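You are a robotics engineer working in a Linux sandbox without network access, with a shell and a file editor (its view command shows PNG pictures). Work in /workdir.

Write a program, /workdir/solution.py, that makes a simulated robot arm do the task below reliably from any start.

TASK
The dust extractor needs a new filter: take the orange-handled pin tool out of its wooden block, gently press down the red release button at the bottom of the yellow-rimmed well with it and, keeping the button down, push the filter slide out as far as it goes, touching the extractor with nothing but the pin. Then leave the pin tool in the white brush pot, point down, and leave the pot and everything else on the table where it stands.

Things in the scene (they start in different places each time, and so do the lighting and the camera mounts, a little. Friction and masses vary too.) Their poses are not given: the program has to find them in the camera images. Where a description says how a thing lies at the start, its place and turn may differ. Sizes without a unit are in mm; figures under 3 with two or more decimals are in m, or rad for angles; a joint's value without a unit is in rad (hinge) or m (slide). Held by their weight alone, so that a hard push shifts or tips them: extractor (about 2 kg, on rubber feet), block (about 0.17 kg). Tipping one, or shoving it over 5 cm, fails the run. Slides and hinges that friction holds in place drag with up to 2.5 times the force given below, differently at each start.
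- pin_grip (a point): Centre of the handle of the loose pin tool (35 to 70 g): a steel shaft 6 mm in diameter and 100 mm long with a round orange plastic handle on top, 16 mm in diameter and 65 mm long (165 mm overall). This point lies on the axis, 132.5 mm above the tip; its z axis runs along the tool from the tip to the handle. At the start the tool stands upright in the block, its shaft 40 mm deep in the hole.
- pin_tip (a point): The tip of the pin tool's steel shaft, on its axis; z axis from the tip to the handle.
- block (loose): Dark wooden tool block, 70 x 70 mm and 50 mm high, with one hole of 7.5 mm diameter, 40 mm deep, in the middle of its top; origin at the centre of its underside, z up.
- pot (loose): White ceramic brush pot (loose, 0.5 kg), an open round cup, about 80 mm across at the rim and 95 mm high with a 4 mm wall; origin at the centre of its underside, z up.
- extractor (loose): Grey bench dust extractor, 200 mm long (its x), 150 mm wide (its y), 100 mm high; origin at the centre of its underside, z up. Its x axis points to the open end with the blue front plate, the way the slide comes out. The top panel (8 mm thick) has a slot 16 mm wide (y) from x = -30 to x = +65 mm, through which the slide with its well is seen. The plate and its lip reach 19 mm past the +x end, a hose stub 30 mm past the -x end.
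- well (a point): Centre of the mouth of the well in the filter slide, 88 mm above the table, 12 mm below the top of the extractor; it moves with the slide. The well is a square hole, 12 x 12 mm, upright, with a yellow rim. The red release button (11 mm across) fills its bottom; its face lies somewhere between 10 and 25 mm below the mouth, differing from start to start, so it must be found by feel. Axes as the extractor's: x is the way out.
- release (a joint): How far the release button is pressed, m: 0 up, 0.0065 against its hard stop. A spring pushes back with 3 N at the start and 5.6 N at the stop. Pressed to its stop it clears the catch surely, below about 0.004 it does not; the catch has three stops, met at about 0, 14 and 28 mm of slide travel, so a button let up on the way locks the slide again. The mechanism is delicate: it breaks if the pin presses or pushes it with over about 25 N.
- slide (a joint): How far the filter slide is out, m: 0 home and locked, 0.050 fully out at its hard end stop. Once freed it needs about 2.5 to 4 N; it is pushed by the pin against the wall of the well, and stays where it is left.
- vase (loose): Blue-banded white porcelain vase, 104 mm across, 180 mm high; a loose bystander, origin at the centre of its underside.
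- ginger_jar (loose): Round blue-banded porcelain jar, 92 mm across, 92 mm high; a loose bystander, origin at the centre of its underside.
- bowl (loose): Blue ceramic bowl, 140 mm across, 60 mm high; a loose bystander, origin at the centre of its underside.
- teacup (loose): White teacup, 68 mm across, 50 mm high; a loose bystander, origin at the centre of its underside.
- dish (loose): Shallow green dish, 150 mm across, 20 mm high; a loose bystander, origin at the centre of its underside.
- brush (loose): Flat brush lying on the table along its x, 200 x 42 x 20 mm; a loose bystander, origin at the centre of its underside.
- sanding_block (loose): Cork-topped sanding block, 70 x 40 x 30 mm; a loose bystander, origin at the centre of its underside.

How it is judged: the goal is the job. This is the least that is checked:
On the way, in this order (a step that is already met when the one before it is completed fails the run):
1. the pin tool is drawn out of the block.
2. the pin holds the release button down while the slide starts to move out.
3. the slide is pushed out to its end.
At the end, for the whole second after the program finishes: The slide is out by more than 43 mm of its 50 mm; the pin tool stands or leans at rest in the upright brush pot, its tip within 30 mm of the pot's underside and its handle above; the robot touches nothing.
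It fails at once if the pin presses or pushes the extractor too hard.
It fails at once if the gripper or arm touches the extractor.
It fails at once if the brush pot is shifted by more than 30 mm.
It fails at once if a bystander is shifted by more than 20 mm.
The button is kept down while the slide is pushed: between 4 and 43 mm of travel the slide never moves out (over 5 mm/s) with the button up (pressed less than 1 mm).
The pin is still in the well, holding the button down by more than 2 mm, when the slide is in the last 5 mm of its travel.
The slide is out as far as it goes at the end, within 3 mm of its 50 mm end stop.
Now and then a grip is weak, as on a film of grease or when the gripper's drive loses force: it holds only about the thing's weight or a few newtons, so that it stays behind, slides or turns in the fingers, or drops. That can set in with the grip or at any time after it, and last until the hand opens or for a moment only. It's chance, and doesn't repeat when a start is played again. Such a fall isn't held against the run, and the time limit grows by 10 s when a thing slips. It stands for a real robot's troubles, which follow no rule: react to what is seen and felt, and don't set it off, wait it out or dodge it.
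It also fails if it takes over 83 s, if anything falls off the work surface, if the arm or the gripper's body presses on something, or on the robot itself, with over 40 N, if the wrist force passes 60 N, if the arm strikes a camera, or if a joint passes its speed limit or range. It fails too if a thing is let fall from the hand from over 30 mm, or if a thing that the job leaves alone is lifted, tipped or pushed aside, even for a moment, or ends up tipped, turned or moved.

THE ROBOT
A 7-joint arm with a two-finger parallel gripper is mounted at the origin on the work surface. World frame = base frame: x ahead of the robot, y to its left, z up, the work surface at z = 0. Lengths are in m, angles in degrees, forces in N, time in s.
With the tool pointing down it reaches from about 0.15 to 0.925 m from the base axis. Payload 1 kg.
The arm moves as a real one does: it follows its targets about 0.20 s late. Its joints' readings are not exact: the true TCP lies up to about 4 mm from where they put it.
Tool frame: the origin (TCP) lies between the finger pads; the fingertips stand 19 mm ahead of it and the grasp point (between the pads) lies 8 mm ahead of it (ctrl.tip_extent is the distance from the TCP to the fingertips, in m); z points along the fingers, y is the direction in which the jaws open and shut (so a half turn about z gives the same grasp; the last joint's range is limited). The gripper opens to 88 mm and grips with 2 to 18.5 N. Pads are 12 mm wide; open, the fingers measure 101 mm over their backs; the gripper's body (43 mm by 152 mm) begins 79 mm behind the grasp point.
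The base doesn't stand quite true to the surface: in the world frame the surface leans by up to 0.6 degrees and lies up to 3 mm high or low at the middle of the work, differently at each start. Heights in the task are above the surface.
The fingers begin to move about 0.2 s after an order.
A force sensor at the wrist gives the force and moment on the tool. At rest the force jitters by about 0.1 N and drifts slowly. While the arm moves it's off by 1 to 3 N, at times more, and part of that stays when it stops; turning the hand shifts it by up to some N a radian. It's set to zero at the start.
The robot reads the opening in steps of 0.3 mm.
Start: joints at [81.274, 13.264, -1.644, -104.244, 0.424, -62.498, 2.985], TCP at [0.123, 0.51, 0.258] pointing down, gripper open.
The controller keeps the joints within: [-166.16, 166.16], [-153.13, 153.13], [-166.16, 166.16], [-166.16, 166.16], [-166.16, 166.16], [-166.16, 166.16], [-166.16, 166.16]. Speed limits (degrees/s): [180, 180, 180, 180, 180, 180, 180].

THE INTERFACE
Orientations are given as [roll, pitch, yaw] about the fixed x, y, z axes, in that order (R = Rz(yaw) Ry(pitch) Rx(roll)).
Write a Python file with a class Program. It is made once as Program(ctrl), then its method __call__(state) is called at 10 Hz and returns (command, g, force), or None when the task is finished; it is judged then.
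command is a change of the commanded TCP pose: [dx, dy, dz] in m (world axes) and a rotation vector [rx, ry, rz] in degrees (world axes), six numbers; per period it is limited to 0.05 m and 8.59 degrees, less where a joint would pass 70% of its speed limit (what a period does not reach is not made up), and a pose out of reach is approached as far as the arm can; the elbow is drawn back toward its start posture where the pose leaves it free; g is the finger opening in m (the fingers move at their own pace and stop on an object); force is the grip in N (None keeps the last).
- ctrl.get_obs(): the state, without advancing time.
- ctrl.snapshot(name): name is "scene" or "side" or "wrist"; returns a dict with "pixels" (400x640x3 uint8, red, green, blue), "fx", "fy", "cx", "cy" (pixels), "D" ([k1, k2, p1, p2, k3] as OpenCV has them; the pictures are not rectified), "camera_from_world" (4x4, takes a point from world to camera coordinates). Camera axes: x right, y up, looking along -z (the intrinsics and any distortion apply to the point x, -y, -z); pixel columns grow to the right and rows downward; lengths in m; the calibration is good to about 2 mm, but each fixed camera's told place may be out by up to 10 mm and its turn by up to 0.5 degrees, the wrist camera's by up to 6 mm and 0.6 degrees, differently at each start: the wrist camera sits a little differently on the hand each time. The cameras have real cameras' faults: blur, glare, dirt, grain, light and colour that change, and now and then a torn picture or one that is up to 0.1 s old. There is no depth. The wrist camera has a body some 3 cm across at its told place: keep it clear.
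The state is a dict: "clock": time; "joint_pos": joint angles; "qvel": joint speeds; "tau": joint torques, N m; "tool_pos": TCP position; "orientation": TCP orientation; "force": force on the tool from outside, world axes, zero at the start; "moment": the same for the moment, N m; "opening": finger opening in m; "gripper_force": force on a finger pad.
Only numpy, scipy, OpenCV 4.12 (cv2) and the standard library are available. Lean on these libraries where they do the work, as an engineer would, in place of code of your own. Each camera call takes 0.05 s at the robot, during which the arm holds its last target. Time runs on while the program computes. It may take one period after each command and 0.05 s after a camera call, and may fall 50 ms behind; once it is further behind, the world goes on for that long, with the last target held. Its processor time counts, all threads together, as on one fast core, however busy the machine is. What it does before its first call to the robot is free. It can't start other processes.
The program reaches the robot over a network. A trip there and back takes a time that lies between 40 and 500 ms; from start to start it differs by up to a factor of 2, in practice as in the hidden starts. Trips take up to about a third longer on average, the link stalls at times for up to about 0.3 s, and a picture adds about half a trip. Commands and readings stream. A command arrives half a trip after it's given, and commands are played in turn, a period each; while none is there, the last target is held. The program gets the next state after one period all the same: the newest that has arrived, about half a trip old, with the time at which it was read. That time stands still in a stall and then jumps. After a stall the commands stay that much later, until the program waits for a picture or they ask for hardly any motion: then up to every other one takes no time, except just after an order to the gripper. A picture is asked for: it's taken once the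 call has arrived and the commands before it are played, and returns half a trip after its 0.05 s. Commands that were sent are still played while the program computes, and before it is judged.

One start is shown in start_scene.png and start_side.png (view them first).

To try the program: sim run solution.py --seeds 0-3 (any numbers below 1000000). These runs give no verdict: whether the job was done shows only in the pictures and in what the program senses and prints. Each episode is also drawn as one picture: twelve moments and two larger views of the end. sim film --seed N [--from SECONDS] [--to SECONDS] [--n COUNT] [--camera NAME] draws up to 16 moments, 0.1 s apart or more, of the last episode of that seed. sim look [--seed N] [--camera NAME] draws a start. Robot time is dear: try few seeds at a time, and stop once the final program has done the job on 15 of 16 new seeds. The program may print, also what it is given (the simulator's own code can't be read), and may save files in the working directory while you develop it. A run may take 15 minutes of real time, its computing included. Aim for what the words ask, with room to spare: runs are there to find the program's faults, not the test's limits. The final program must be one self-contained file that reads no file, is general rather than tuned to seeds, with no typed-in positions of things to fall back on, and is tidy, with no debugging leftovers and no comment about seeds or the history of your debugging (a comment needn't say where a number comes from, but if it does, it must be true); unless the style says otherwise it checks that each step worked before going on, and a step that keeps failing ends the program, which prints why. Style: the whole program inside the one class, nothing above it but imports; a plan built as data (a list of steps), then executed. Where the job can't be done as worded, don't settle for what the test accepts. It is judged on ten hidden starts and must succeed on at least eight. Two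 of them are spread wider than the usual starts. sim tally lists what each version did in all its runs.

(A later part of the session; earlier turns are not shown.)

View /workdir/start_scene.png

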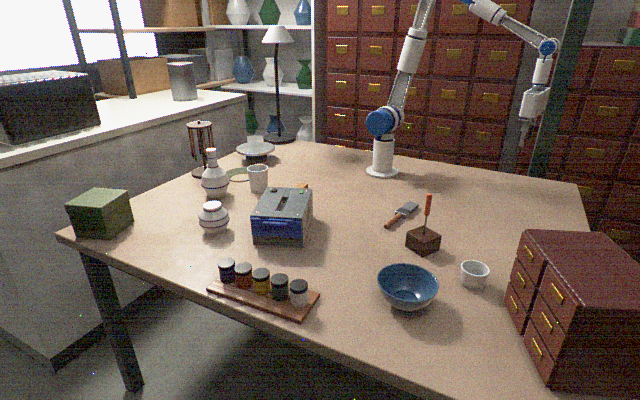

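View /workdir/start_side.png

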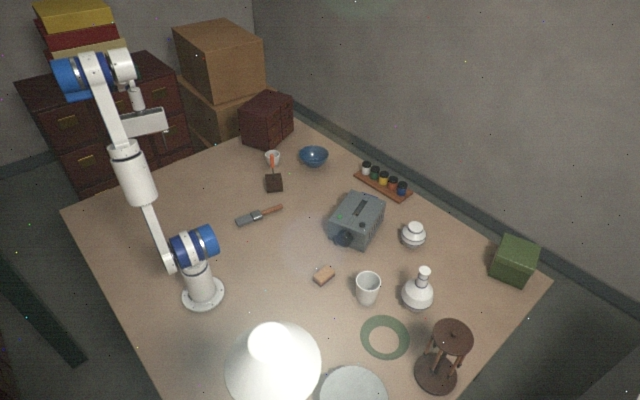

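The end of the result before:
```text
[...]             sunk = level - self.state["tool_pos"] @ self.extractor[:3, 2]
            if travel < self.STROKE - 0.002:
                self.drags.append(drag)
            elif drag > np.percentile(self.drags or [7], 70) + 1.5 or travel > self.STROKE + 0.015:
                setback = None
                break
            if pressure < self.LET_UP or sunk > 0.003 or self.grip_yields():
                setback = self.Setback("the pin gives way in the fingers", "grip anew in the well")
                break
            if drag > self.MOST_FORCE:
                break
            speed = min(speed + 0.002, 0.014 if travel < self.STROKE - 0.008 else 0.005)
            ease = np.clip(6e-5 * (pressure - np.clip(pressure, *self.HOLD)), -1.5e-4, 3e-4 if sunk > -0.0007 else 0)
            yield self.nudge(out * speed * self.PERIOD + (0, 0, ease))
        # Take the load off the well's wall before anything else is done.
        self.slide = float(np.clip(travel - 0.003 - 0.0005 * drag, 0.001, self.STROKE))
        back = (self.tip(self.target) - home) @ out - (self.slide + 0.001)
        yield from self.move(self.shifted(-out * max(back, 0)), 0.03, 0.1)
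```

```bash
cd /workdir && sed -n 330,720p solution.py
```

```bash
cd /workdir && sim run solution.py --seeds 100-103 > o.log 2>&1; grep -vE "^\s*[0-9.]+ s  [a-z_]+$" o.log | cut -c1-260
```

```text
        yield from self.move(self.shifted(-out * max(back, 0)), 0.03, 0.1)
        yield from self.wait(3)
        if setback:
            raise setback

    def withdraw(self):
        """Draw the pin out of the well and see how far the slide is out."""
        yield from self.lift_clear()
        end = self.apply(self.extractor, self.WELL + (self.STROKE, 0, 0))
        across = self.downward((0, 0, 0), self.work_yaw)[:3, 0]
        attempt = self.failures[self.withdraw]
        yield from self.go(self.tip_at(end + (0, 0, 0.07) - (0.05 + 0.012 * attempt) * across), 0.2)
        view = self.look()
        self.views.append(view)
        pose, share, _ = self.fit([view], self.extractor_outline, self.extractor,
                                  (0.005, 0.005, 0.003, 0.004, 0.004, 0.03), (8, 4, 2))
        if share >= self.GOOD_FIT:
            self.extractor = pose
        travel = self.slide_travel(view)
        if travel is None and attempt < 2:
            raise self.Setback("the well's rim cannot be made out")
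        if travel is None:
            print("The slide cannot be seen; going by the end stop that was felt.")
            travel = self.STROKE
        self.slide = max(travel, 0.001)
        if travel < self.STROKE - 0.002:
            raise self.Setback(f"the slide is only {1000 * travel:.0f} mm out", "aim anew")
        self.slide_out = True

    # ------------------------------------------------------------------ steps: the pot

    def find_pot(self):
        """Measure the pot's rim from straight above."""
        yield from self.raise_tip(self.CARRY_HEIGHT - 0.04, 0.3)
        if self.pot is not None:
            return
        place = self.spot_pot(self.views)[self.failures[self.find_pot] // 2]
        hand = self.over(place, 0, self.heading(self.pot_hand(place)[:, 0]))
        hand[2, 3] = max(self.CARRY_HEIGHT - self.tip(hand)[2], 0.3)
        yield from self.go(hand)
        view = self.look()
        self.views.append(view)
        self.track_pin(view, self.pin_outline if abs(self.skew(self.held)) < 0.3 else self.handle_outline)
        pose, share, _ = self.fit([view], self.rim_outline, self.frame((*place, 0)),
                                  (0.02, 0.02, 0.005, 0.005, 0.005, 0.001), (8, 4, 2))
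        if share < self.GOOD_FIT or abs(pose[2, 3]) > 0.02:
            raise self.Setback("the pot's rim does not fit the picture")
        self.pot = pose

    def lower_pin(self):
        """Set the tip on the middle of the pot's bottom, leaning a little so that the pin settles on the rim."""
        centre = self.pot[:3, 3]
        hand = self.pot_hand(centre)
        height = 0.135 if np.linalg.norm(self.tip(self.target)[:2] - centre[:2]) < 0.15 else 0.17
        yield from self.move(self.tip_at(centre + (0, 0, height), hand))
        floor = centre[2] + 0.008 if self.pot_floor is None else self.pot_floor - 0.003
        yield from self.move(self.tip_at((*centre[:2], floor + 0.05)), 0.2, 0.3)
        yield from self.settle()
        self.track_pin(self.look(), self.handle_outline)
        yield from self.go(self.tip_at((*centre[:2], floor + 0.008)), 0.12)
        yield from self.tare()
        reach = self.state["tool_pos"][2] - self.tip()[2]
        contact = yield from self.feel_down(centre[2] - 0.006 + reach, 0.004)
        if contact is not None:
            self.pot_floor = contact - reach
            yield self.nudge((0, 0, contact - 0.0005 - self.target[2, 3]))
            yield from self.wait(2)

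    def let_go(self):
        """Open the fingers, give the pin time to settle and draw the hand back along them."""
        self.pin, self.held = self.measured_hand() @ self.held, None
        self.opening = 0.04
        yield from self.wait(9)
        yield from self.move(self.target @ self.frame((0, 0, -0.085)), 0.2)

    def inspect(self):
        """See that the pin has come to rest in the pot."""
        if self.pot_floor is not None and self.state["clock"] > self.deadline - 6:
            print("No time is left to inspect the pot.")
            return
        yield from self.search_pin()
        tip = self.apply(self.pin, (0, 0, -self.TIP))
        if np.linalg.norm(tip[:2] - self.pot_place()) > self.POT_RADIUS + 0.005 or self.pin[2, 2] < 0.6:
            raise self.Setback("the pin is not in the pot", "fetch")

    # ------------------------------------------------------------------ steps: putting things right

    def lift_clear(self):
        """Raise the tip straight up, gently at first, until it is above the extractor and the pot."""
        yield from self.raise_tip(self.TOP + 0.025, 0.1, 0.6)

    def unload(self):
        """Let the button up under the tip, so that the pin can stand on it for a moment."""
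        yield from self.settle()
        self.track_pin(self.look(), self.handle_outline)
        yield from self.move(self.tip_at(self.tip(), self.pin_upright(self.work_yaw)), 0.03, 0.2)
        touching = self.state["tool_pos"][2]
        for _ in range(50):
            if self.felt()[2] < 2.6:
                break
            touching = self.state["tool_pos"][2]
            yield self.nudge((0, 0, np.clip(0.0022 + touching - self.target[2, 3], 0, 0.0005)))
        yield self.nudge((0, 0, touching - 0.0003 - self.target[2, 3]))
        yield from self.wait(4)

    def regrip(self):
        """Open the fingers for too short a time for the pin to topple, and shut them again.

        If the pin has slid far, or the last fresh grip did not help, they open for longer and
        go back to their place on the handle meanwhile."""
        self.note_slip()
        slid = (self.target[:3, :3] @ (self.held[:3, 3] - self.gripped[:3, 3]))[2]
        shares = (0, 0) if abs(slid) < 0.012 and self.regrips == 0 else (0, 0.7, 0.3)
        self.pin, self.held = self.target @ self.held, None
        self.opening = 0.028 + 0.008 * min(self.regrips, 2)
        self.regrips += 1
        for share in shares:
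            yield self.nudge((0, 0, share * np.clip(slid, -0.022, 0.022)))
        yield from self.shut()
        view = self.look()
        self.held = np.linalg.inv(self.target) @ self.pin
        self.track_pin(view, self.handle_outline, play=0.003)
        self.gripped = self.held

    def ease_off(self):
        """Lift the tip off the button, to feel for it afresh."""
        if self.grip_yields():
            raise self.Setback("the grip is still weak", "grip anew in the well")
        if not self.fit_for_pushing():
            raise self.Setback("the pin is held too badly to push with", "aim anew")
        yield from self.go(self.shifted((0, 0, 0.004)), 0.03)
        yield from self.tare()

    def back_off(self):
        """Open the hand and raise it clear of a pin that is no longer held."""
        self.note_slip()
        if self.held is not None:
            self.pin, self.held = self.measured_hand() @ self.held, None
        yield from self.wait(3)
        self.opening = 0.088 if self.state["opening"] < 0.008 else 0.06
        if self.target[2, 3] < 0.28:
            yield from self.move(self.target @ self.frame((0, 0, -0.08)), 0.2)

    def search_pin(self):
        """Find the pin, however it stands or lies, in two views from above where it was last known to be."""
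        attempt = self.failures[self.search_pin] + self.failures[self.inspect]
        centre, bearing = self.pin[:3, 3], self.heading(self.pin[:3, 3])
        yaw = bearing + np.clip(self.wrap(self.heading(self.target[:, 0]) - bearing), -2.2, 2.2)
        hand = self.over(centre, max(0.27, centre[2] + 0.1, min(self.target[2, 3], 0.33)) + 0.05 * attempt, yaw)
        self.opening = 0.088
        views = []
        for side in (-0.045, 0.045):
            yield from self.go(hand @ self.frame((0.045, side, 0)))
            views.append(self.look())
        pose = self.triangulate_pin(views)
        if pose is None:
            raise self.Setback("the pin is nowhere to be seen")
        self.pin = pose

    # ------------------------------------------------------------------ holding the pin

    def grasp_pose(self):
        """The hand pose that grips the pin where it is: along its axis, or aslant if it is lying."""
        centre, axis = self.pin[:3, 3], self.pin[:3, 2]
        lean, bearing, towards_tip = np.arccos(np.clip(axis[2], -1, 1)), self.heading(centre), self.heading(-axis)
        if axis[2] > 0.7:
            if lean < 0.06:
                hand = self.downward((0, 0, 0), bearing)
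            elif abs(self.wrap(towards_tip - bearing)) < 2:
                hand = self.downward((0, 0, 0), towards_tip, lean)
            else:
                hand = self.downward((0, 0, 0), towards_tip + np.pi, -lean)
            above_rim = (self.POT_HEIGHT + 0.012 - centre[2]) / axis[2] + self.ctrl.tip_extent
            return self.frame(centre + axis * max(-self.GRIP_DEPTH, above_rim)) @ hand
        options, pot = [], self.pot_place()
        for pitch in (0.7, 0.5, 0.3, 0.0):
            # The hand leans towards the handle's end, with the camera on its upper side if it leans far.
            for flip in (1,) if pitch > 0.4 else (-1,) if pitch < 0.2 else (-1, 1):
                turn = self.wrap(self.heading(-flip * axis) - bearing)
                for station in (0.0, -0.024, 0.015) if abs(turn) < 2.7 else ():
                    hand = self.downward((0, 0, 0), bearing + np.clip(turn, -2.4, 2.4), flip * pitch)
                    hand[:3, 3] = centre + axis * station - hand[:3, 2] * (self.ctrl.tip_extent - 0.004 * (pitch < 0.4))
                    options.append((min(self.clearance(hand, pot), 0.012), hand))
        room, hand = max(options, key=lambda option: option[0])
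        if room < 0.004:
            raise self.Setback("the pin lies where the hand cannot reach it without touching something", "stop")
        return hand

    def clearance(self, hand, pot):
        """The least distance from the hand, on its way in to this pose, to the extractor, pot and block."""
        boxes = (((-0.008, -0.03, -0.05), (0.008, 0.03, 0.0)), ((-0.014, -0.055, -0.071), (0.014, 0.055, -0.052)),
                 ((-0.022, -0.076, -0.2), (0.022, 0.076, -0.071)), ((0.055, -0.012, -0.23), (0.095, 0.03, -0.11)))
        points = self.apply(hand, np.vstack([
            np.stack(np.meshgrid(*np.linspace(low, high, 7).T), axis=-1).reshape(-1, 3) for low, high in boxes]))
        x, y, z = self.apply(np.linalg.inv(self.extractor), points).T
        gaps = [np.max([-0.13 - x, x - 0.12 - self.slide, abs(y) - 0.075, z - self.TOP], axis=0)]
        for centre, radius, height in ((pot, self.POT_RADIUS, self.POT_HEIGHT), (self.block, 0.045, 0.05)):
            gaps.append(np.maximum(np.linalg.norm(points[:, :2] - centre, axis=1) - radius, points[:, 2] - height))
        return np.min(gaps)

    def pot_hand(self, place):
        """How the hand is turned to set the pin in the pot: its body keeps to the table's inner side."""
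        bearing, skew = self.heading(place), self.skew(self.held)
        if abs(skew) < 0.3:
            return self.pin_upright(bearing, 0.13)
        return self.pin_upright(bearing - np.sign(skew * place[1]) * np.pi / 2, 0.25 * np.sign(skew))

    def pot_place(self):
        """Where the pot stands: as measured, or else as spotted from afar."""
        if self.pot is None and self.pot_guess is None:
            self.pot_guess = self.spot_pot(self.views)[0]
        return self.pot_guess if self.pot is None else self.pot[:2, 3]

    def shut(self):
        """Shut the fingers and see that they have met the handle."""
        self.opening = 0.0
        yield from self.wait(6)
        for _ in range(6):
            if self.state["gripper_force"] > 1 and self.state["opening"] < 0.018:
                break
            yield self.nudge()
        if self.state["opening"] < 0.013:
            raise self.Setback("the fingers missed the handle", "search")

    def between_pads(self, x, z, skew):
        """Tool-frame pose of a gripped pin whose tip is swung towards the camera by `skew`."""
        return self.frame((x, 0, z), (0, skew, 0)) @ self.frame(rotvec=(np.pi, 0, 0))

    @staticmethod
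    def skew(held):
        return np.arctan2(-held[0, 2], -held[2, 2])

    def fit_for_pushing(self):
        return abs(self.skew(self.held)) < 0.17 and self.held[2, 3] < 0.008

    def track_pin(self, view, outline, play=0.0004):
        """Measure the held pin afresh; returns how far it has moved in the fingers.

        `play` is how far the handle may have shifted across the pads."""
        before = self.held
        x, z, skew = before[0, 3], before[2, 3], self.skew(before)
        pose, share, _ = self.fit([view], outline, before, (play, 0.001, 0.01, 0.004, 0.01 + 5 * play, 0.001),
                                  (6, 3, 2), in_hand=True)
        for slid, turned in ((0, 0), (0.02, 0), (-0.015, 0), (0.04, 0), (0, 0.25), (0, -0.25), (0.02, 0.25),
                             (0.02, -0.25), (0, -0.6)):
            if share > 0.87:
                break
            guess = self.fit([view], self.handle_outline, self.between_pads(x, z + slid, skew + turned),
                             (0.001, 0.001, 0.02, 0.004, 0.1, 0.001), (20, 8), in_hand=True)[0]
            other, other_share, _ = self.fit([view], outline, guess, (0.001, 0.001, 0.01, 0.004, 0.03, 0.001),
                                             (6, 3, 2), in_hand=True)
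            if other_share > share + 0.08:
                pose, share = other, other_share
        if share < self.GOOD_FIT:
            return 0.0
        self.held = pose
        measure = (0, 0, -self.TIP if outline == self.pin_outline else 0)
        return np.linalg.norm(self.apply(pose, measure) - self.apply(before, measure))

    def grip_yields(self):
        return self.state["gripper_force"] < 0.5 * self.GRIP or self.state["opening"] > 0.0195

    def note_slip(self):
        self.deadline = self.TIME_LIMIT + self.SLIP_ALLOWANCE

    # ------------------------------------------------------------------ motion

    def measured_hand(self):
        hand = self.frame(self.state["tool_pos"])
        hand[:3, :3] = Rotation.from_euler("xyz", self.state["orientation"], degrees=True).as_matrix()
        return hand

    def downward(self, position, yaw, pitch=0.0):
        """Hand pose pointing down, the camera's side facing `yaw`, the fingers swung that way by `pitch`."""
        hand = self.frame(position)
        hand[:3, :3] = Rotation.from_euler("xyz", [np.pi, -pitch, yaw]).as_matrix()
        return hand

    def nudge(self, shift=(0, 0, 0), turn=(0, 0, 0)):
        """One period's command; keeps track of the commanded pose."""
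        self.target[:3, 3] += shift
        self.target[:3, :3] = self.frame(rotvec=turn)[:3, :3] @ self.target[:3, :3]
        return [*shift, *np.degrees(turn)], self.opening, self.GRIP

    def wait(self, periods):
        for _ in range(periods):
            yield self.nudge()

    def move(self, goal, speed=0.35, ramp=0.4):
        """Straight move with eased ends. The hand turns the way round that keeps the last joint in range."""
        start = self.target.copy()
        shift = goal[:3, 3] - start[:3, 3]
        first, last = (self.heading(pose[:3, 3]) + self.wrap(self.heading(pose[:, 0]) - self.heading(pose[:3, 3]))
                       for pose in (start, goal))
        spin = last - first
        unspun = self.frame(rotvec=(0, 0, -spin)) @ goal
        tilt = Rotation.from_matrix(start[:3, :3].T @ unspun[:3, :3]).as_rotvec()
        cruise = max(np.linalg.norm(shift) / speed, np.hypot(spin, np.linalg.norm(tilt)) / self.TURN_RATE, 0.001)
        ramp = min(ramp, np.sqrt(cruise * ramp))
        count = int(np.ceil((max(cruise, ramp) + ramp) / self.PERIOD))
        middles = (np.arange(count) + 0.5) * self.PERIOD
        pace = np.minimum(np.minimum(middles, middles[::-1]) / ramp, 1)
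        for share in np.cumsum(pace) / pace.sum():
            rotation = self.frame(rotvec=(0, 0, spin * share)) @ start @ self.frame(rotvec=tilt * share)
            turn = Rotation.from_matrix(rotation[:3, :3] @ self.target[:3, :3].T).as_rotvec()
            yield self.nudge(start[:3, 3] + shift * share - self.target[:3, 3], turn)

    def settle(self):
        """Wait until the hand stands still; returns whether it stands at the commanded pose."""
        yield from self.wait(2)
        for _ in range(15):
            clock, before = self.state["clock"], self.measured_hand()
            yield self.nudge()
            elapsed, hand = self.state["clock"] - clock, self.measured_hand()
            if elapsed > 0 and self.apart(before, hand) < 0.022 * elapsed and self.apart(hand, self.target) < 0.004:
                return True
        return False

    def go(self, goal, speed=0.35):
        """Move and settle, making up once for anything the arm did not follow, unless it is held back."""
        force = self.state["force"][2]
        yield from self.move(goal, speed)
        if not (yield from self.settle()):
            self.target = self.measured_hand()
            if self.state["force"][2] - force > 8:
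                return
            yield from self.move(goal, speed)
            yield from self.settle()

    @staticmethod
    def apart(first, second):
        """Distance between two poses, a turn counting as the arc it makes at 0.2 m."""
        difference = first - second
        return np.linalg.norm(difference[:3, 3]) + 0.2 * np.linalg.norm(difference[:3, :3]) / np.sqrt(2)

    def pin_upright(self, yaw, lean=0.0):
        """Hand pose that holds the pin upright, or with its tip swung by `lean` towards `yaw`."""
        skew = self.skew(self.held)
        return self.downward((0, 0, 0), yaw, lean - (skew if abs(skew) > self.SKEW_NOISE else 0))

    def shifted(self, shift):
        return self.frame(shift) @ self.target

    def raise_tip(self, height, speed, ramp=0.4):
        """Move straight up until both the pin's tip and the fingers are at least at `height`."""
        rise = height - min(self.tip(self.target)[2], self.target[2, 3] - 0.04)
        if rise > 0:
            yield from self.move(self.shifted((0, 0, rise)), speed, ramp)

    def over(self, point, height, yaw):
        """Downward hand pose with the TCP at `height` and the wrist camera straight above `point`."""
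        hand = self.downward((0, 0, height), yaw)
        hand[:2, 3] = point[:2] - (hand @ self.mount @ self.frame(self.mount_error[:3]))[:2, 3]
        return hand

    def tip(self, hand=None):
        """Where the held pin's tip is, for the given hand pose or the measured one."""
        return self.apply((self.measured_hand() if hand is None else hand) @ self.held, (0, 0, -self.TIP))

    def tip_at(self, point, hand=None):
        """The hand pose, turned as `hand` or as now, that puts the pin's tip at `point`."""
        hand = self.target if hand is None else hand
        return self.frame(point - self.tip(hand)) @ hand

    # ------------------------------------------------------------------ feeling

    def wrench(self):
        return np.concatenate([self.state["force"], self.state["moment"]])

    def tare(self):
        """Take the present force and moment as no contact."""
        readings = []
        for _ in range(3):
            yield self.nudge()
            readings.append(self.wrench())
        self.zero = np.mean(readings, axis=0)

    def felt(self):
        return self.wrench() - self.zero

    def drag(self):
        """The slide's resistance, from the moment about the wrist, which is steadier than the force."""
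        lever = self.SENSOR_BEHIND + self.held[2, 3] + self.TIP
        return self.felt()[3:] @ self.extractor[:3, 1] / lever

    def feel_down(self, floor, lead, centre=None):
        """Lower the hand until it meets something; returns the TCP's height just before, or None at `floor`.

        The command never runs more than `lead` ahead of the arm, which bounds the force however late the
        readings come. With `centre` the pin's tip is kept over that point until it is down to it."""
        free = self.state["tool_pos"][2]
```

```text
seed 100: ran (69.35 s, 0.28 s of it while the program computed)
  peaks (forces smoothed over 0.04 s; joint_speed as a share of its limit): {'wrist_N': 26.73, 'joint_speed': 0.69}
  printed:
     52.0 s    the pin is not in the pot; remedy: fetch
     55.2 s    the pin's handle is not where it was expected; remedy: search
     61.8 s    the pin is nowhere to be seen; remedy: again
     64.9 s    the pin is nowhere to be seen; remedy: again
    Giving up in inspect: the pin is nowhere to be seen.
seed 101: ran (54.59 s, 0.33 s of it while the program computed)
  peaks (forces smoothed over 0.04 s; joint_speed as a share of its limit): {'wrist_N': 13.41, 'joint_speed': 0.65}
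  printed:
    Finished: the slide is out and the pin is in the pot.
seed 102: ran (53.29 s, 0.49 s of it while the program computed)
  peaks (forces smoothed over 0.04 s; joint_speed as a share of its limit): {'wrist_N': 15.01, 'joint_speed': 0.66}
  printed:
    Finished: the slide is out and the pin is in the pot.
seed 103: ran (52.26 s, 0.24 s of it while the program computed)
  peaks (forces smoothed over 0.04 s; joint_speed as a share of its limit): {'wrist_N': 13.16, 'joint_speed': 0.55}
  printed:
    Finished: the slide is out and the pin is in the pot.
seed 100 drawn, picture: /workdir/pics/film_43_100.png
seed 101 drawn, picture: /workdir/pics/film_43_101.png
seed 102 drawn, picture: /workdir/pics/film_43_102.png
seed 103 drawn, picture: /workdir/pics/film_43_103.png
4 run
```

View /workdir/pics/film_43_100.png

```bash
cd /workdir && head -32 o.log; sim tally | tail -3; sed -n 720,1120p solution.py
```

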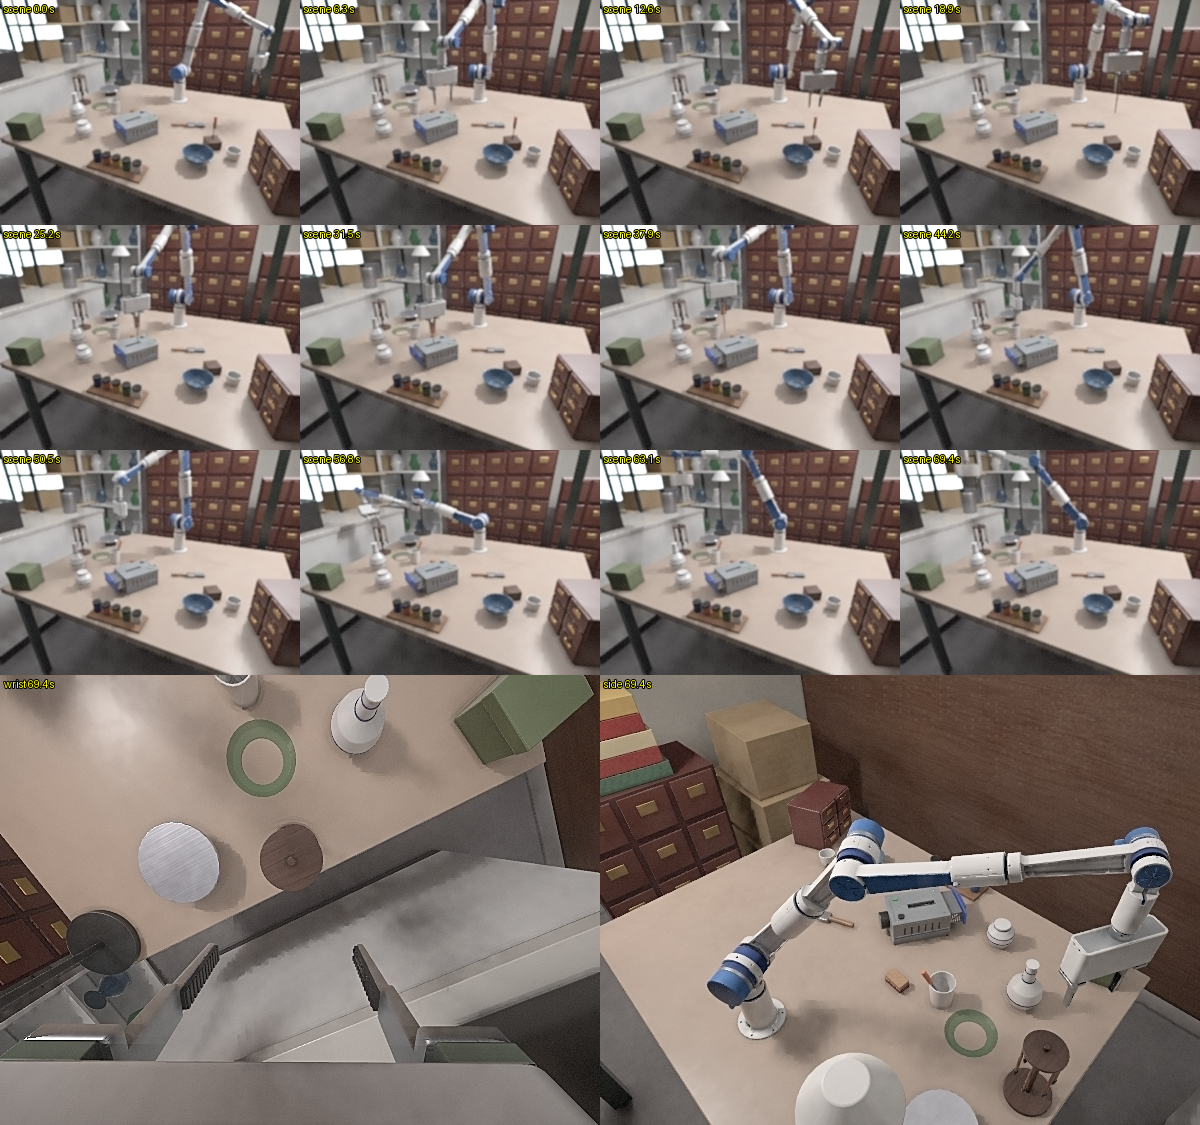

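```text
seed 100: ran (69.35 s, 0.28 s of it while the program computed)
  peaks (forces smoothed over 0.04 s; joint_speed as a share of its limit): {'wrist_N': 26.73, 'joint_speed': 0.69}
  printed:
      0.0 s  survey
      3.5 s  measure_extractor
     10.1 s  choose_pin
     10.3 s  approach_pin
     13.1 s  grip_pin
     15.6 s  draw_pin
     18.5 s  aim
     22.4 s  find_button
     27.4 s  press
     28.7 s  push
     35.2 s  withdraw
     38.2 s  find_pot
     41.0 s  lower_pin
     47.0 s  let_go
     48.9 s  inspect
     52.0 s    the pin is not in the pot; remedy: fetch
     52.0 s  approach_pin
     55.2 s    the pin's handle is not where it was expected; remedy: search
     55.2 s  back_off
     56.4 s  inspect
     61.8 s    the pin is nowhere to be seen; remedy: again
     61.8 s  inspect
     64.9 s    the pin is nowhere to be seen; remedy: again
     64.9 s  inspect
    Giving up in inspect: the pin is nowhere to be seen.
seed 101: ran (54.59 s, 0.33 s of it while the program computed)
  peaks (forces smoothed over 0.04 s; joint_speed as a share of its limit): {'wrist_N': 13.41, 'joint_speed': 0.65}
  printed:
      0.0 s  survey
version 18, f_14_draw_pin_behind.py: 1 runs, on seeds 14; peak wrist force 13 N, highest fall 1 mm, largest shift of a thing to be left alone 0 mm
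version 19, dev.py: 8 runs, on seeds 15-22; peak wrist force 14 N, highest fall 1 mm, largest shift of a thing to be left alone 0 mm
version 20, solution.py as it stands: 4 runs, on seeds 100-103; peak wrist force 27 N, highest fall 1 mm, largest shift of a thing to be left alone 0 mm
        free = self.state["tool_pos"][2]
        for _ in range(100):
            height = self.state["tool_pos"][2]
            if self.felt()[2] > self.TOUCH:
                return free
            if height < floor:
                break
            free = height
            step = np.array([0, 0, -np.clip(lead - (height - self.target[2, 3]), 0, lead / 6)])
            if centre is not None and self.tip()[2] > centre[2]:
                step[:2] = 0.06 * (centre - self.tip())[:2]
            yield self.nudge(step)
        return None

    # ------------------------------------------------------------------ geometry

    @staticmethod
    def frame(position=(0, 0, 0), rotvec=(0, 0, 0)):
        """4x4 pose from a position and a rotation vector (rad)."""
        pose = np.eye(4)
        pose[:3, :3] = cv2.Rodrigues(np.array(rotvec, float))[0]
        pose[:3, 3] = position
        return pose

    @staticmethod
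    def apply(pose, points):
        return np.asarray(points, float) @ pose[:3, :3].T + pose[:3, 3]

    @staticmethod
    def ring(radius, z, count):
        angle = np.linspace(0, 2 * np.pi, count, endpoint=False)
        return np.column_stack([radius * np.cos(angle), radius * np.sin(angle), np.full(count, z)])

    @staticmethod
    def heading(vector):
        return np.arctan2(vector[1], vector[0])

    @staticmethod
    def wrap(angle):
        return (angle + np.pi) % (2 * np.pi) - np.pi

    # ------------------------------------------------------------------ cameras

    def look(self, name="wrist"):
        """Take a picture. The view holds the undistorted image and the told camera pose (OpenCV axes)."""
        shot = self.ctrl.snapshot(name)
        self.state = self.ctrl.get_obs()
        K = np.array([[shot["fx"], 0, shot["cx"]], [0, shot["fy"], shot["cy"]], [0, 0, 1]])
        pixels = shot["pixels"]
        if np.any(shot["D"]):
            pixels = cv2.undistort(pixels, K, np.asarray(shot["D"], float))
        told = np.linalg.inv(shot["camera_from_world"]) @ np.diag([1.0, -1, -1, 1])
        view = SimpleNamespace(image=cv2.GaussianBlur(pixels.astype(np.float32), (0, 0), 0.7), K=K,
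                               told=told, hand=None, clear=np.ones(pixels.shape[:2], np.float32))
        if name == "wrist":
            if self.mount is None:
                self.mount = np.linalg.inv(self.measured_hand()) @ told
            view.hand = told @ np.linalg.inv(self.mount)
            self.mask_hand(view)
        view.table = self.table_colour(view)
        return view

    def camera(self, view, mount_error=None):
        """Camera pose in the world, with the wrist camera's mounting error taken out."""
        if view.hand is None:
            return view.told
        error = self.mount_error if mount_error is None else mount_error
        return view.told @ self.frame(error[:3], error[3:])

    def project(self, view, points, mount_error=None):
        camera = self.camera(view, mount_error)
        pixels = (np.asarray(points) - camera[:3, 3]) @ camera[:3, :3] @ view.K.T
        return pixels[..., :2] / np.maximum(pixels[..., 2:], 1e-3)

    def mask_hand(self, view):
        """Mark the pixels hidden by the fingers, the gripper's body and a held pin."""
        half = self.state["opening"] / 2
        solids = [[(x, side * (half + y), z) for x in (-0.01, 0.01)
                   for y, z in ((-0.004, 0.021), (0.011, 0.021), (-0.004, -0.07), (0.024, -0.07))]
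                  for side in (-1, 1)]
        solids.append([(x, y, z) for x in (-0.02, 0.019) for y in (-0.085, 0.085) for z in (-0.071, -0.09)])
        if self.held is not None:
            solids.append(self.apply(self.held, np.vstack([self.ring(0.006, -self.TIP - 0.003, 8),
                                                           self.ring(0.012, self.HALF_HANDLE, 8)])))
        for solid in solids:
            corners = self.project(view, self.apply(view.hand, solid)).astype(np.int32)
            cv2.fillConvexPoly(view.clear, cv2.convexHull(corners), 0)

    @staticmethod
    def sample(image, pixels):
        """Bilinear samples of an image at a 2D array of pixel positions."""
        return cv2.remap(image, pixels.astype(np.float32), None, cv2.INTER_LINEAR)

    def plan_view(self, view, image, z, cell):
        """Warp an image onto the level plane at height z: rows run along world y, columns along x."""
        (x0, x1), (y0, y1) = self.REACH
        grid = np.array([[cell, 0, x0], [0, cell, y0], [0, 0, z], [0, 0, 1]])
        homography = view.K @ np.linalg.inv(self.camera(view))[:3] @ grid
        return cv2.warpPerspective(image, homography, (round((x1 - x0) / cell), round((y1 - y0) / cell)),
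                                   flags=cv2.INTER_LINEAR | cv2.WARP_INVERSE_MAP)

    def peaks(self, score, cell, count):
        """The best places (x, y) of a plan-view score, at least 5 cm apart."""
        score, found = score.astype(np.float32), []
        for _ in range(count):
            column, row = cv2.minMaxLoc(score)[3]
            found.append(np.array(self.REACH)[:, 0] + cell * np.array([column, row]))
            cv2.circle(score, (column, row), round(0.05 / cell), -1e3, -1)
        return found

    def table_colour(self, view):
        """Median colour of the work surface, the reference that takes out the colour of the light."""
        seen = self.plan_view(view, view.clear, 0, 0.02) > 0.99
        pixels = self.plan_view(view, view.image, 0, 0.02)[seen] if seen.sum() > 50 else view.image[:200].reshape(-1, 3)
        return np.median(pixels, axis=0) + 1

    # ------------------------------------------------------------------ finding things roughly

    @staticmethod
    def orangeness(view, width=15):
        """How much more orange each pixel is than its surroundings, for patches up to `width` pixels wide."""
        red, green, blue = cv2.split((view.image / view.table + 0.1).astype(np.float32))
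        hue = np.maximum(np.log(red) - 0.7 * np.log(green) - 0.3 * np.log(blue), 0) * np.minimum(red / 0.65, 1)
        return cv2.morphologyEx(hue, cv2.MORPH_TOPHAT, np.ones((width, width), np.uint8))

    def spot_pin(self, views):
        """Places where all views show something orange at the height of the standing pin's handle."""
        cell, votes, weights = 0.004, 0, 0
        for view in views:
            orange = cv2.dilate(self.orangeness(view), np.ones((3, 3), np.uint8))
            heights = self.TIP_IN_BLOCK + np.linspace(0.11, 0.155, 4)
            along = np.min([self.plan_view(view, orange, z, cell) for z in heights], axis=0)
            slack = 5 if view.hand is not None else 9
            seen = self.plan_view(view, view.clear, heights.mean(), cell) * (1 if view.hand is None else 2)
            along = cv2.GaussianBlur(cv2.dilate(along, np.ones((slack, slack), np.uint8)), (0, 0), 1.5)
            votes, weights = votes + seen * np.log(along + 0.03), weights + seen
        return self.peaks((votes + np.log(0.03)) / (weights + 1), cell, 3)

    def spot_extractor(self, views):
        """Match the grey top with its dark slot and blue plate, at every turn, in the wrist views."""
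        cell, total, weights = self.EXTRACTOR_CELL, 0, 1e-3
        for view in views:
            logs = np.log(view.image / view.table + 0.1).astype(np.float32)
            seen = self.plan_view(view, view.clear, self.TOP, cell)
            total = total + self.plan_view(view, logs, self.TOP, cell) * seen[..., None]
            weights = weights + seen[..., None]
        logs = total / weights
        bluish = np.clip(logs[..., 2] - logs[..., 0], -0.1, 0.9)
        grey = np.minimum(bluish, 0.2) / 0.2
        dark = np.clip(cv2.morphologyEx(logs.mean(axis=2), cv2.MORPH_BLACKHAT, np.ones((7, 7), np.uint8)), 0, 0.5)
        turns, spectra = self.extractor_templates
        spectrum = fft.rfft2(np.array([grey, dark, bluish], np.float32), self.SPECTRUM)
        scores = fft.irfft2((spectra * spectrum).sum(axis=1), self.SPECTRUM)[:, :len(grey), :grey.shape[1]]
        place = self.peaks(scores.max(axis=0), cell, 1)[0]
        return self.frame((*place, 0), (0, 0, turns[np.argmax(scores.max(axis=(1, 2)))]))

    def make_extractor_templates(self):
        """Spectra of plan-view templates of the extractor at every turn; layers: grey, dark, bluish."""
        v, u = np.meshgrid(*[fft.fftfreq(size) * size * self.EXTRACTOR_CELL for size in self.SPECTRUM], indexing="ij")
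        turns, kernels = np.radians(np.arange(0, 360, 7.5)), []
        for turn in turns:
            x, y = u * np.cos(turn) + v * np.sin(turn), v * np.cos(turn) - u * np.sin(turn)
            top = (abs(x) < 0.1) & (abs(y) < 0.075)
            around = (abs(x) < 0.12) & (abs(y) < 0.095) & ~top
            slot = (abs(x - 0.0175) < 0.0475) & (abs(y) < 0.008)
            plate = (abs(x - 0.106) < 0.008) & (abs(y) < 0.04)
            top, around, slot, plate = (part / part.sum() for part in (top, around, slot, plate))
            kernels.append([top - 0.7 * around, 2 * (slot - top), plate - top])
        return turns, fft.rfft2(np.array(kernels, np.float32)).conj()

    def spot_pot(self, views):
        """Places where the wrist views agree on a white ring, free of blue, of the rim's size and height."""
        cell, votes, weights = 0.003, 0, 0
        spokes, square = self.ring(1 / cell, 0, 16)[:, :2], np.ones((3, 3), np.uint8)

        def at(layer, offset):
            return np.roll(layer, -np.round(offset[::-1]).astype(int), axis=(0, 1))

        for view in views:
            logs = np.log(view.image / view.table + 0.1).astype(np.float32)
            logs = self.plan_view(view, logs, self.POT_HEIGHT, cell)
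            bluish = logs[..., 2] - logs[..., 0]
            pale = 0.5 * (logs.min(axis=2) + logs[..., 2]) + 0.25 * bluish
            crest = cv2.dilate(pale, square)
            white = np.clip(2 + 4 * crest, 0, 1) * np.clip(0.6 + 4 * cv2.dilate(bluish, square), 0, 1)
            blue = cv2.dilate(np.clip(bluish - 0.45, 0, 0.3), square)
            score = 0
            for spoke in spokes:
                rim = at(crest, 0.038 * spoke)
                outer, inner = (np.clip(rim - at(pale, radius * spoke), 0, 0.2) for radius in (0.048, 0.028))
                score += at(white, 0.038 * spoke) * (outer + inner + 2 * np.minimum(outer, inner))
                score -= 2 * at(blue, 0.038 * spoke)
            seen = cv2.blur(self.plan_view(view, view.clear, self.POT_HEIGHT, cell), (27, 27)) ** 4
            votes, weights = votes + seen * score / len(spokes), weights + seen
        return self.peaks(votes / (weights + 0.5), cell, 3)

    def orange_blobs(self, view):
        """The most strongly orange patches of a view, as (strength, centre, end-to-end vector) in pixels."""
        orange = self.orangeness(view, 41) * view.clear
        blobs = []
        for level in (0.14, 0.25):
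            _, labels, stats, centres = cv2.connectedComponentsWithStats((orange > level).astype(np.uint8))
            for label in np.flatnonzero((stats[:, 4] > 25) & (stats[:, 4] < 2500)):
                rows, columns = np.nonzero(labels == label)
                variances, directions = np.linalg.eigh(np.cov(columns, rows))
                length, width = np.sqrt(12 * np.abs(variances[::-1]))
                blobs.append((np.percentile(orange[rows, columns], 75), centres[label],
                              directions[:, 1] * (length - 0.75 * width)))
        return sorted(blobs, key=lambda blob: -blob[0])[:6]

    def triangulate_pin(self, views):
        """The pin's pose from a pair of orange patches that is the handle in two views, or None."""
        matrices = [view.K @ np.linalg.inv(self.camera(view))[:3] for view in views]
        axes = np.vstack([self.ring(np.sin(lean), np.cos(lean), 72) for lean in np.radians(np.arange(0, 110, 5))])
        guesses = []
        for pair in product(*(self.orange_blobs(view) for view in views)):
            point = cv2.triangulatePoints(*matrices, pair[0][1], pair[1][1])[:, 0]
            centre, misfit = point[:3] / point[3], 0
            for view, (_, middle, span) in zip(views, pair):
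                ends = self.project(view, centre + np.array([axes, -axes]) * self.HALF_HANDLE)
                misfit += np.minimum(*(np.linalg.norm(ends[0] - ends[1] + way * span, axis=1) for way in (-1, 1)))
                misfit += 2 * np.linalg.norm(self.project(view, centre) - middle)
            if -0.02 < centre[2] < 0.24:
                guesses.append((misfit.min() - 60 * (pair[0][0] + pair[1][0]), centre, axes[np.argmin(misfit)]))
        for _, centre, axis in sorted(guesses, key=lambda guess: guess[0])[:3]:
            lean = 0.2
            if centre[2] < 0.018:
                axis, lean = axis * (1, 1, 0), 0.03
            pose = self.frame(centre, Rotation.align_vectors([axis], [(0, 0, 1)])[0].as_rotvec())
            pose, share, _ = self.fit(views, self.handle_outline, pose,
                                      (0.01, 0.01, 0.01, lean, lean, 0.001), (8, 4, 2))
            if share < self.GOOD_FIT:
                continue
            if pose[2, 2] > 0.4 and self.apply(pose, (0, 0, -self.TIP))[2] > -0.02:
                return pose
            ways = pose, pose @ self.frame(rotvec=(np.pi, 0, 0))
            contrasts = [sum(self.shaft_contrast(view, way) for view in views) for way in ways]
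            if max(contrasts) > 0.03 + 1.5 * min(contrasts):
                return ways[np.argmax(contrasts)]
        return None

    def shaft_contrast(self, view, pose):
        """How clearly a thin line stands out where the shaft of a pin at this pose would be."""
        axis = self.apply(pose, np.linspace((0, 0, -0.04), (0, 0, -0.11), 15))
        centre = self.project(view, axis)
        across = (centre[-1] - centre[0])[::-1] * [1, -1]
        across /= np.linalg.norm(across)
        flank = 2.2 + 0.003 * view.K[0, 0] / np.linalg.norm(axis[7] - self.camera(view)[:3, 3])
        best = 0.0
        for shift in np.arange(-3, 3.1, 1):
            offsets = shift + flank * np.array([-1, 0, 1])
            left, middle, right = self.sample(view.image, centre + offsets[:, None, None] * across)
            standout = np.sqrt(np.maximum(((middle - left) * (middle - right)).sum(axis=1), 0))
            best = max(best, np.median(standout) / view.table.mean())
        return best

    # ------------------------------------------------------------------ fitting outlines

    def find_edges(self, view, pixels, normals, colours, reach):
        """Search along each normal for the best edge; returns its offset (pixels) and strength.

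        A row of `colours` is the mix of red, green and blue that must fall outwards; zeros take any edge."""
        steps = np.arange(-reach - 1, reach + 1.01, 0.5)
        line = pixels[:, None] + normals[:, None] * steps[:, None]
        tangents = (normals[:, ::-1] * [1, -1])[:, None]
        profile = sum(self.sample(view.image, line + side * tangents) for side in (-1, 0, 1)) / 3
        fall = profile[:, :-2] - profile[:, 2:]
        strength = np.where(colours.any(axis=1)[:, None], np.einsum("nsc,nc->ns", fall, colours),
                            np.linalg.norm(fall, axis=2))
        steps, rows = steps[1:-1], np.arange(len(pixels))
        best = 1 + np.argmax((strength * np.exp(-0.5 * (steps / reach) ** 2))[:, 1:-1], axis=1)
        before, peak, after = (strength[rows, best + k] for k in (-1, 0, 1))
        shift = np.clip(0.5 * (after - before) / np.maximum(2 * peak - before - after, 1e-3), -1, 1)
        return steps[best] + 0.5 * shift, peak / view.image[::8, ::8].mean()

    def fit(self, views, outline, pose, spread, reaches, calibrate=False, in_hand=False):
        """Fit a thing's pose so that its outline lies on the edges in the views.

        `spread` is the prior's width (x, y, z, and turns about them). With `calibrate` the wrist camera's
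        mounting error is fitted too; with `in_hand` the pose is in the tool frame.
        Returns the pose, the share of the outline that found an edge, and the mounting error."""
        spread = np.concatenate([spread, self.MOUNT_SPREAD]) if calibrate else np.array(spread)

        def unpack(x):
            return pose @ self.frame(x[:3], x[3:6]), x[6:] if calibrate else self.mount_error

        def misfit(x, matches):
            placed, error = unpack(x * spread)
            return np.concatenate([
                ((self.project(view, self.apply(view.hand @ placed if in_hand else placed, points), error)
                  - edges) * normals).sum(axis=1) for view, points, normals, edges in matches])

        x = np.zeros(len(spread))
        if calibrate:
            x[6:] = self.mount_error / self.MOUNT_SPREAD
        for reach in reaches:
            placed, error = unpack(x * spread)
            matches, sought = [], 0
            for view in views:
                world = view.hand @ placed if in_hand else placed

                def to_image(points):
                    return self.project(view, self.apply(world, points), error)

                points, normals, colours = outline(view, to_image)
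                pixels = to_image(points)
                usable = np.all((pixels > 4) & (pixels < np.array(view.clear.shape[::-1]) - 5), axis=1)
                if not in_hand:
                    usable &= self.sample(view.clear, pixels[None])[0] > 0.99
                if usable.any():
                    points, normals, colours, pixels = (a[usable] for a in (points, normals, colours, pixels))
                    offset, strength = self.find_edges(view, pixels, normals, colours, reach)
                    edges, good = pixels + normals * offset[:, None], strength > self.EDGE
                    matches.append((view, points[good], normals[good], edges[good]))
                    sought += usable.sum()
            if sum(len(match[1]) for match in matches) < 12:
                return pose, 0.0, self.mount_error
            soft = max(0.4, reach / 6)
            x = least_squares(lambda x: np.concatenate([0.6 * np.arcsinh(misfit(x, matches) / soft), x]),
                              x, method="lm", xtol=1e-3, ftol=1e-3).x
        placed, error = unpack(x * spread)
        return placed, np.sum(abs(misfit(x, matches)) < (2.0 if in_hand else 1.3)) / sought, error

    @staticmethod
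    def outward(to_image, points, along, out):
        """Unit image normals of edges that run along `along`, on the side of `out`."""
        pixels = to_image(points)
        normals = (to_image(points + 1e-3 * along) - pixels)[:, ::-1] * [1, -1]
        normals *= np.sign(((to_image(points + 1e-3 * out) - pixels) * normals).sum(axis=1))[:, None]
        return normals / np.maximum(np.linalg.norm(normals, axis=1), 1e-9)[:, None]

    @staticmethod
    def silhouette(to_image, surface, count):
        """Evenly spaced points on the outline of a convex solid, with their outward image normals."""
        corners = surface[cv2.convexHull(to_image(surface).astype(np.float32), returnPoints=False)[:, 0]]
        corners = np.vstack([corners, corners[:1]])
        length = np.concatenate([[0], np.cumsum(np.linalg.norm(np.diff(to_image(corners), axis=0), axis=1))])
        stations = np.linspace(0, length[-1], count, endpoint=False)
        points = np.column_stack([np.interp(stations, length, column) for column in corners.T])
        pixels = to_image(points)
        normals = (np.roll(pixels, -1, axis=0) - np.roll(pixels, 1, axis=0))[:, ::-1] * [1, -1]
        normals *= np.sign(((pixels - pixels.mean(axis=0)) * normals).sum(axis=1))[:, None]
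        return points, normals / np.maximum(np.linalg.norm(normals, axis=1), 1e-9)[:, None]

    def handle_outline(self, view, to_image):
        """Outline of the pin's handle, a cylinder with rounded ends. The pin's origin is the handle's centre."""
        surface = np.vstack([self.ring(radius, side * z, 32) for side in (-1, 1)
                             for radius, z in self.HANDLE_PROFILE])
        points, normals = self.silhouette(to_image, surface, 56)
        return points, normals, np.tile(self.orange_mix(view), (len(points), 1))

    def pin_outline(self, view, to_image):
        """Outline of the handle and of the shaft's lower half, densest round the tip."""
        surface = np.vstack([self.ring(0.003, z, 16) for z in (-self.TIP, -0.06)])
        points, normals = self.silhouette(to_image, surface, 200)
        at_tip = points[:, 2] < -self.TIP + 1e-4
        keep = at_tip | ((points[:, 2] < -0.07) & (np.arange(len(points)) % 6 == 0))
        shaft = points[keep], normals[keep], np.zeros((keep.sum(), 3))
        return [np.vstack(part) for part in zip(self.handle_outline(view, to_image), shaft)]

    @staticmethod
    def orange_mix(view):
        """The mix of red, green and blue that is zero for the table and high for the handle."""
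        red, green, blue = view.table
        return np.array([1, -0.7 * red / green, -0.3 * red / blue])

    def extractor_outline(self, view, to_image):
        """Edges of the extractor's top panel and the long edges of its slot."""
        any_edge, to_blue, to_dark = (0, 0, 0), (1, 0, -1), (0.6, 0.6, 0.6)
        edges = [((-0.095, y), (0.095, y), (0, y), any_edge, 24) for y in (-0.075, 0.075)]
        edges += [((-0.025, y), (0.06, y), (0, -y), to_dark, 14) for y in (-self.SLOT_TRIM, self.SLOT_TRIM)]
        edges += [((-0.1, -0.07), (-0.1, 0.07), (-1, 0), any_edge, 24),
                  ((0.1, -0.065), (0.1, 0.065), (1, 0), to_blue if self.slide < 0.005 else any_edge, 20)]
        rows = []
        for start, end, out, colour, count in edges:
            points = np.linspace((*start, self.TOP), (*end, self.TOP), count)
            normals = self.outward(to_image, points, points[-1] - points[0], np.append(out, 0))
            rows.append((points, normals, np.tile(colour, (count, 1))))
        return [np.vstack(part) for part in zip(*rows)]

    def rim_outline(self, view, to_image):
        """Outer edge of the pot's rim."""
        points = self.ring(self.POT_RADIUS, self.POT_HEIGHT, 48)
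        out = points * [1, 1, 0]
        normals = self.outward(to_image, points, np.cross([0, 0, 1], out), out)
        return points, normals, np.tile([-0.3, 0.3, 1.0], (len(points), 1))

    def slide_travel(self, view):
        """How far the slide is out, from the well's yellow rim in a view from above the slot."""
        step = 0.0005
        x = np.arange(-0.03, 0.065, step)
        grid = np.stack(np.meshgrid(x, np.linspace(-0.005, 0.005, 9), [self.WELL[2]]), axis=-1)[:, :, 0]
        pixels = self.project(view, self.apply(self.extractor, grid))
        red, green, blue = (self.sample(view.image, pixels).mean(axis=0) / view.table).T
        yellow = (red + green) / 2 - blue
        yellow -= np.median(yellow)
        half = round(0.0074 / step)
        before, after = np.maximum(yellow[:-2 * half], 0), np.maximum(yellow[2 * half:], 0)
        score = np.sqrt(before * after)
        best = np.argmax(score)
        return x[half + best] - self.WELL[0] if score[best] > 0.03 else None
```

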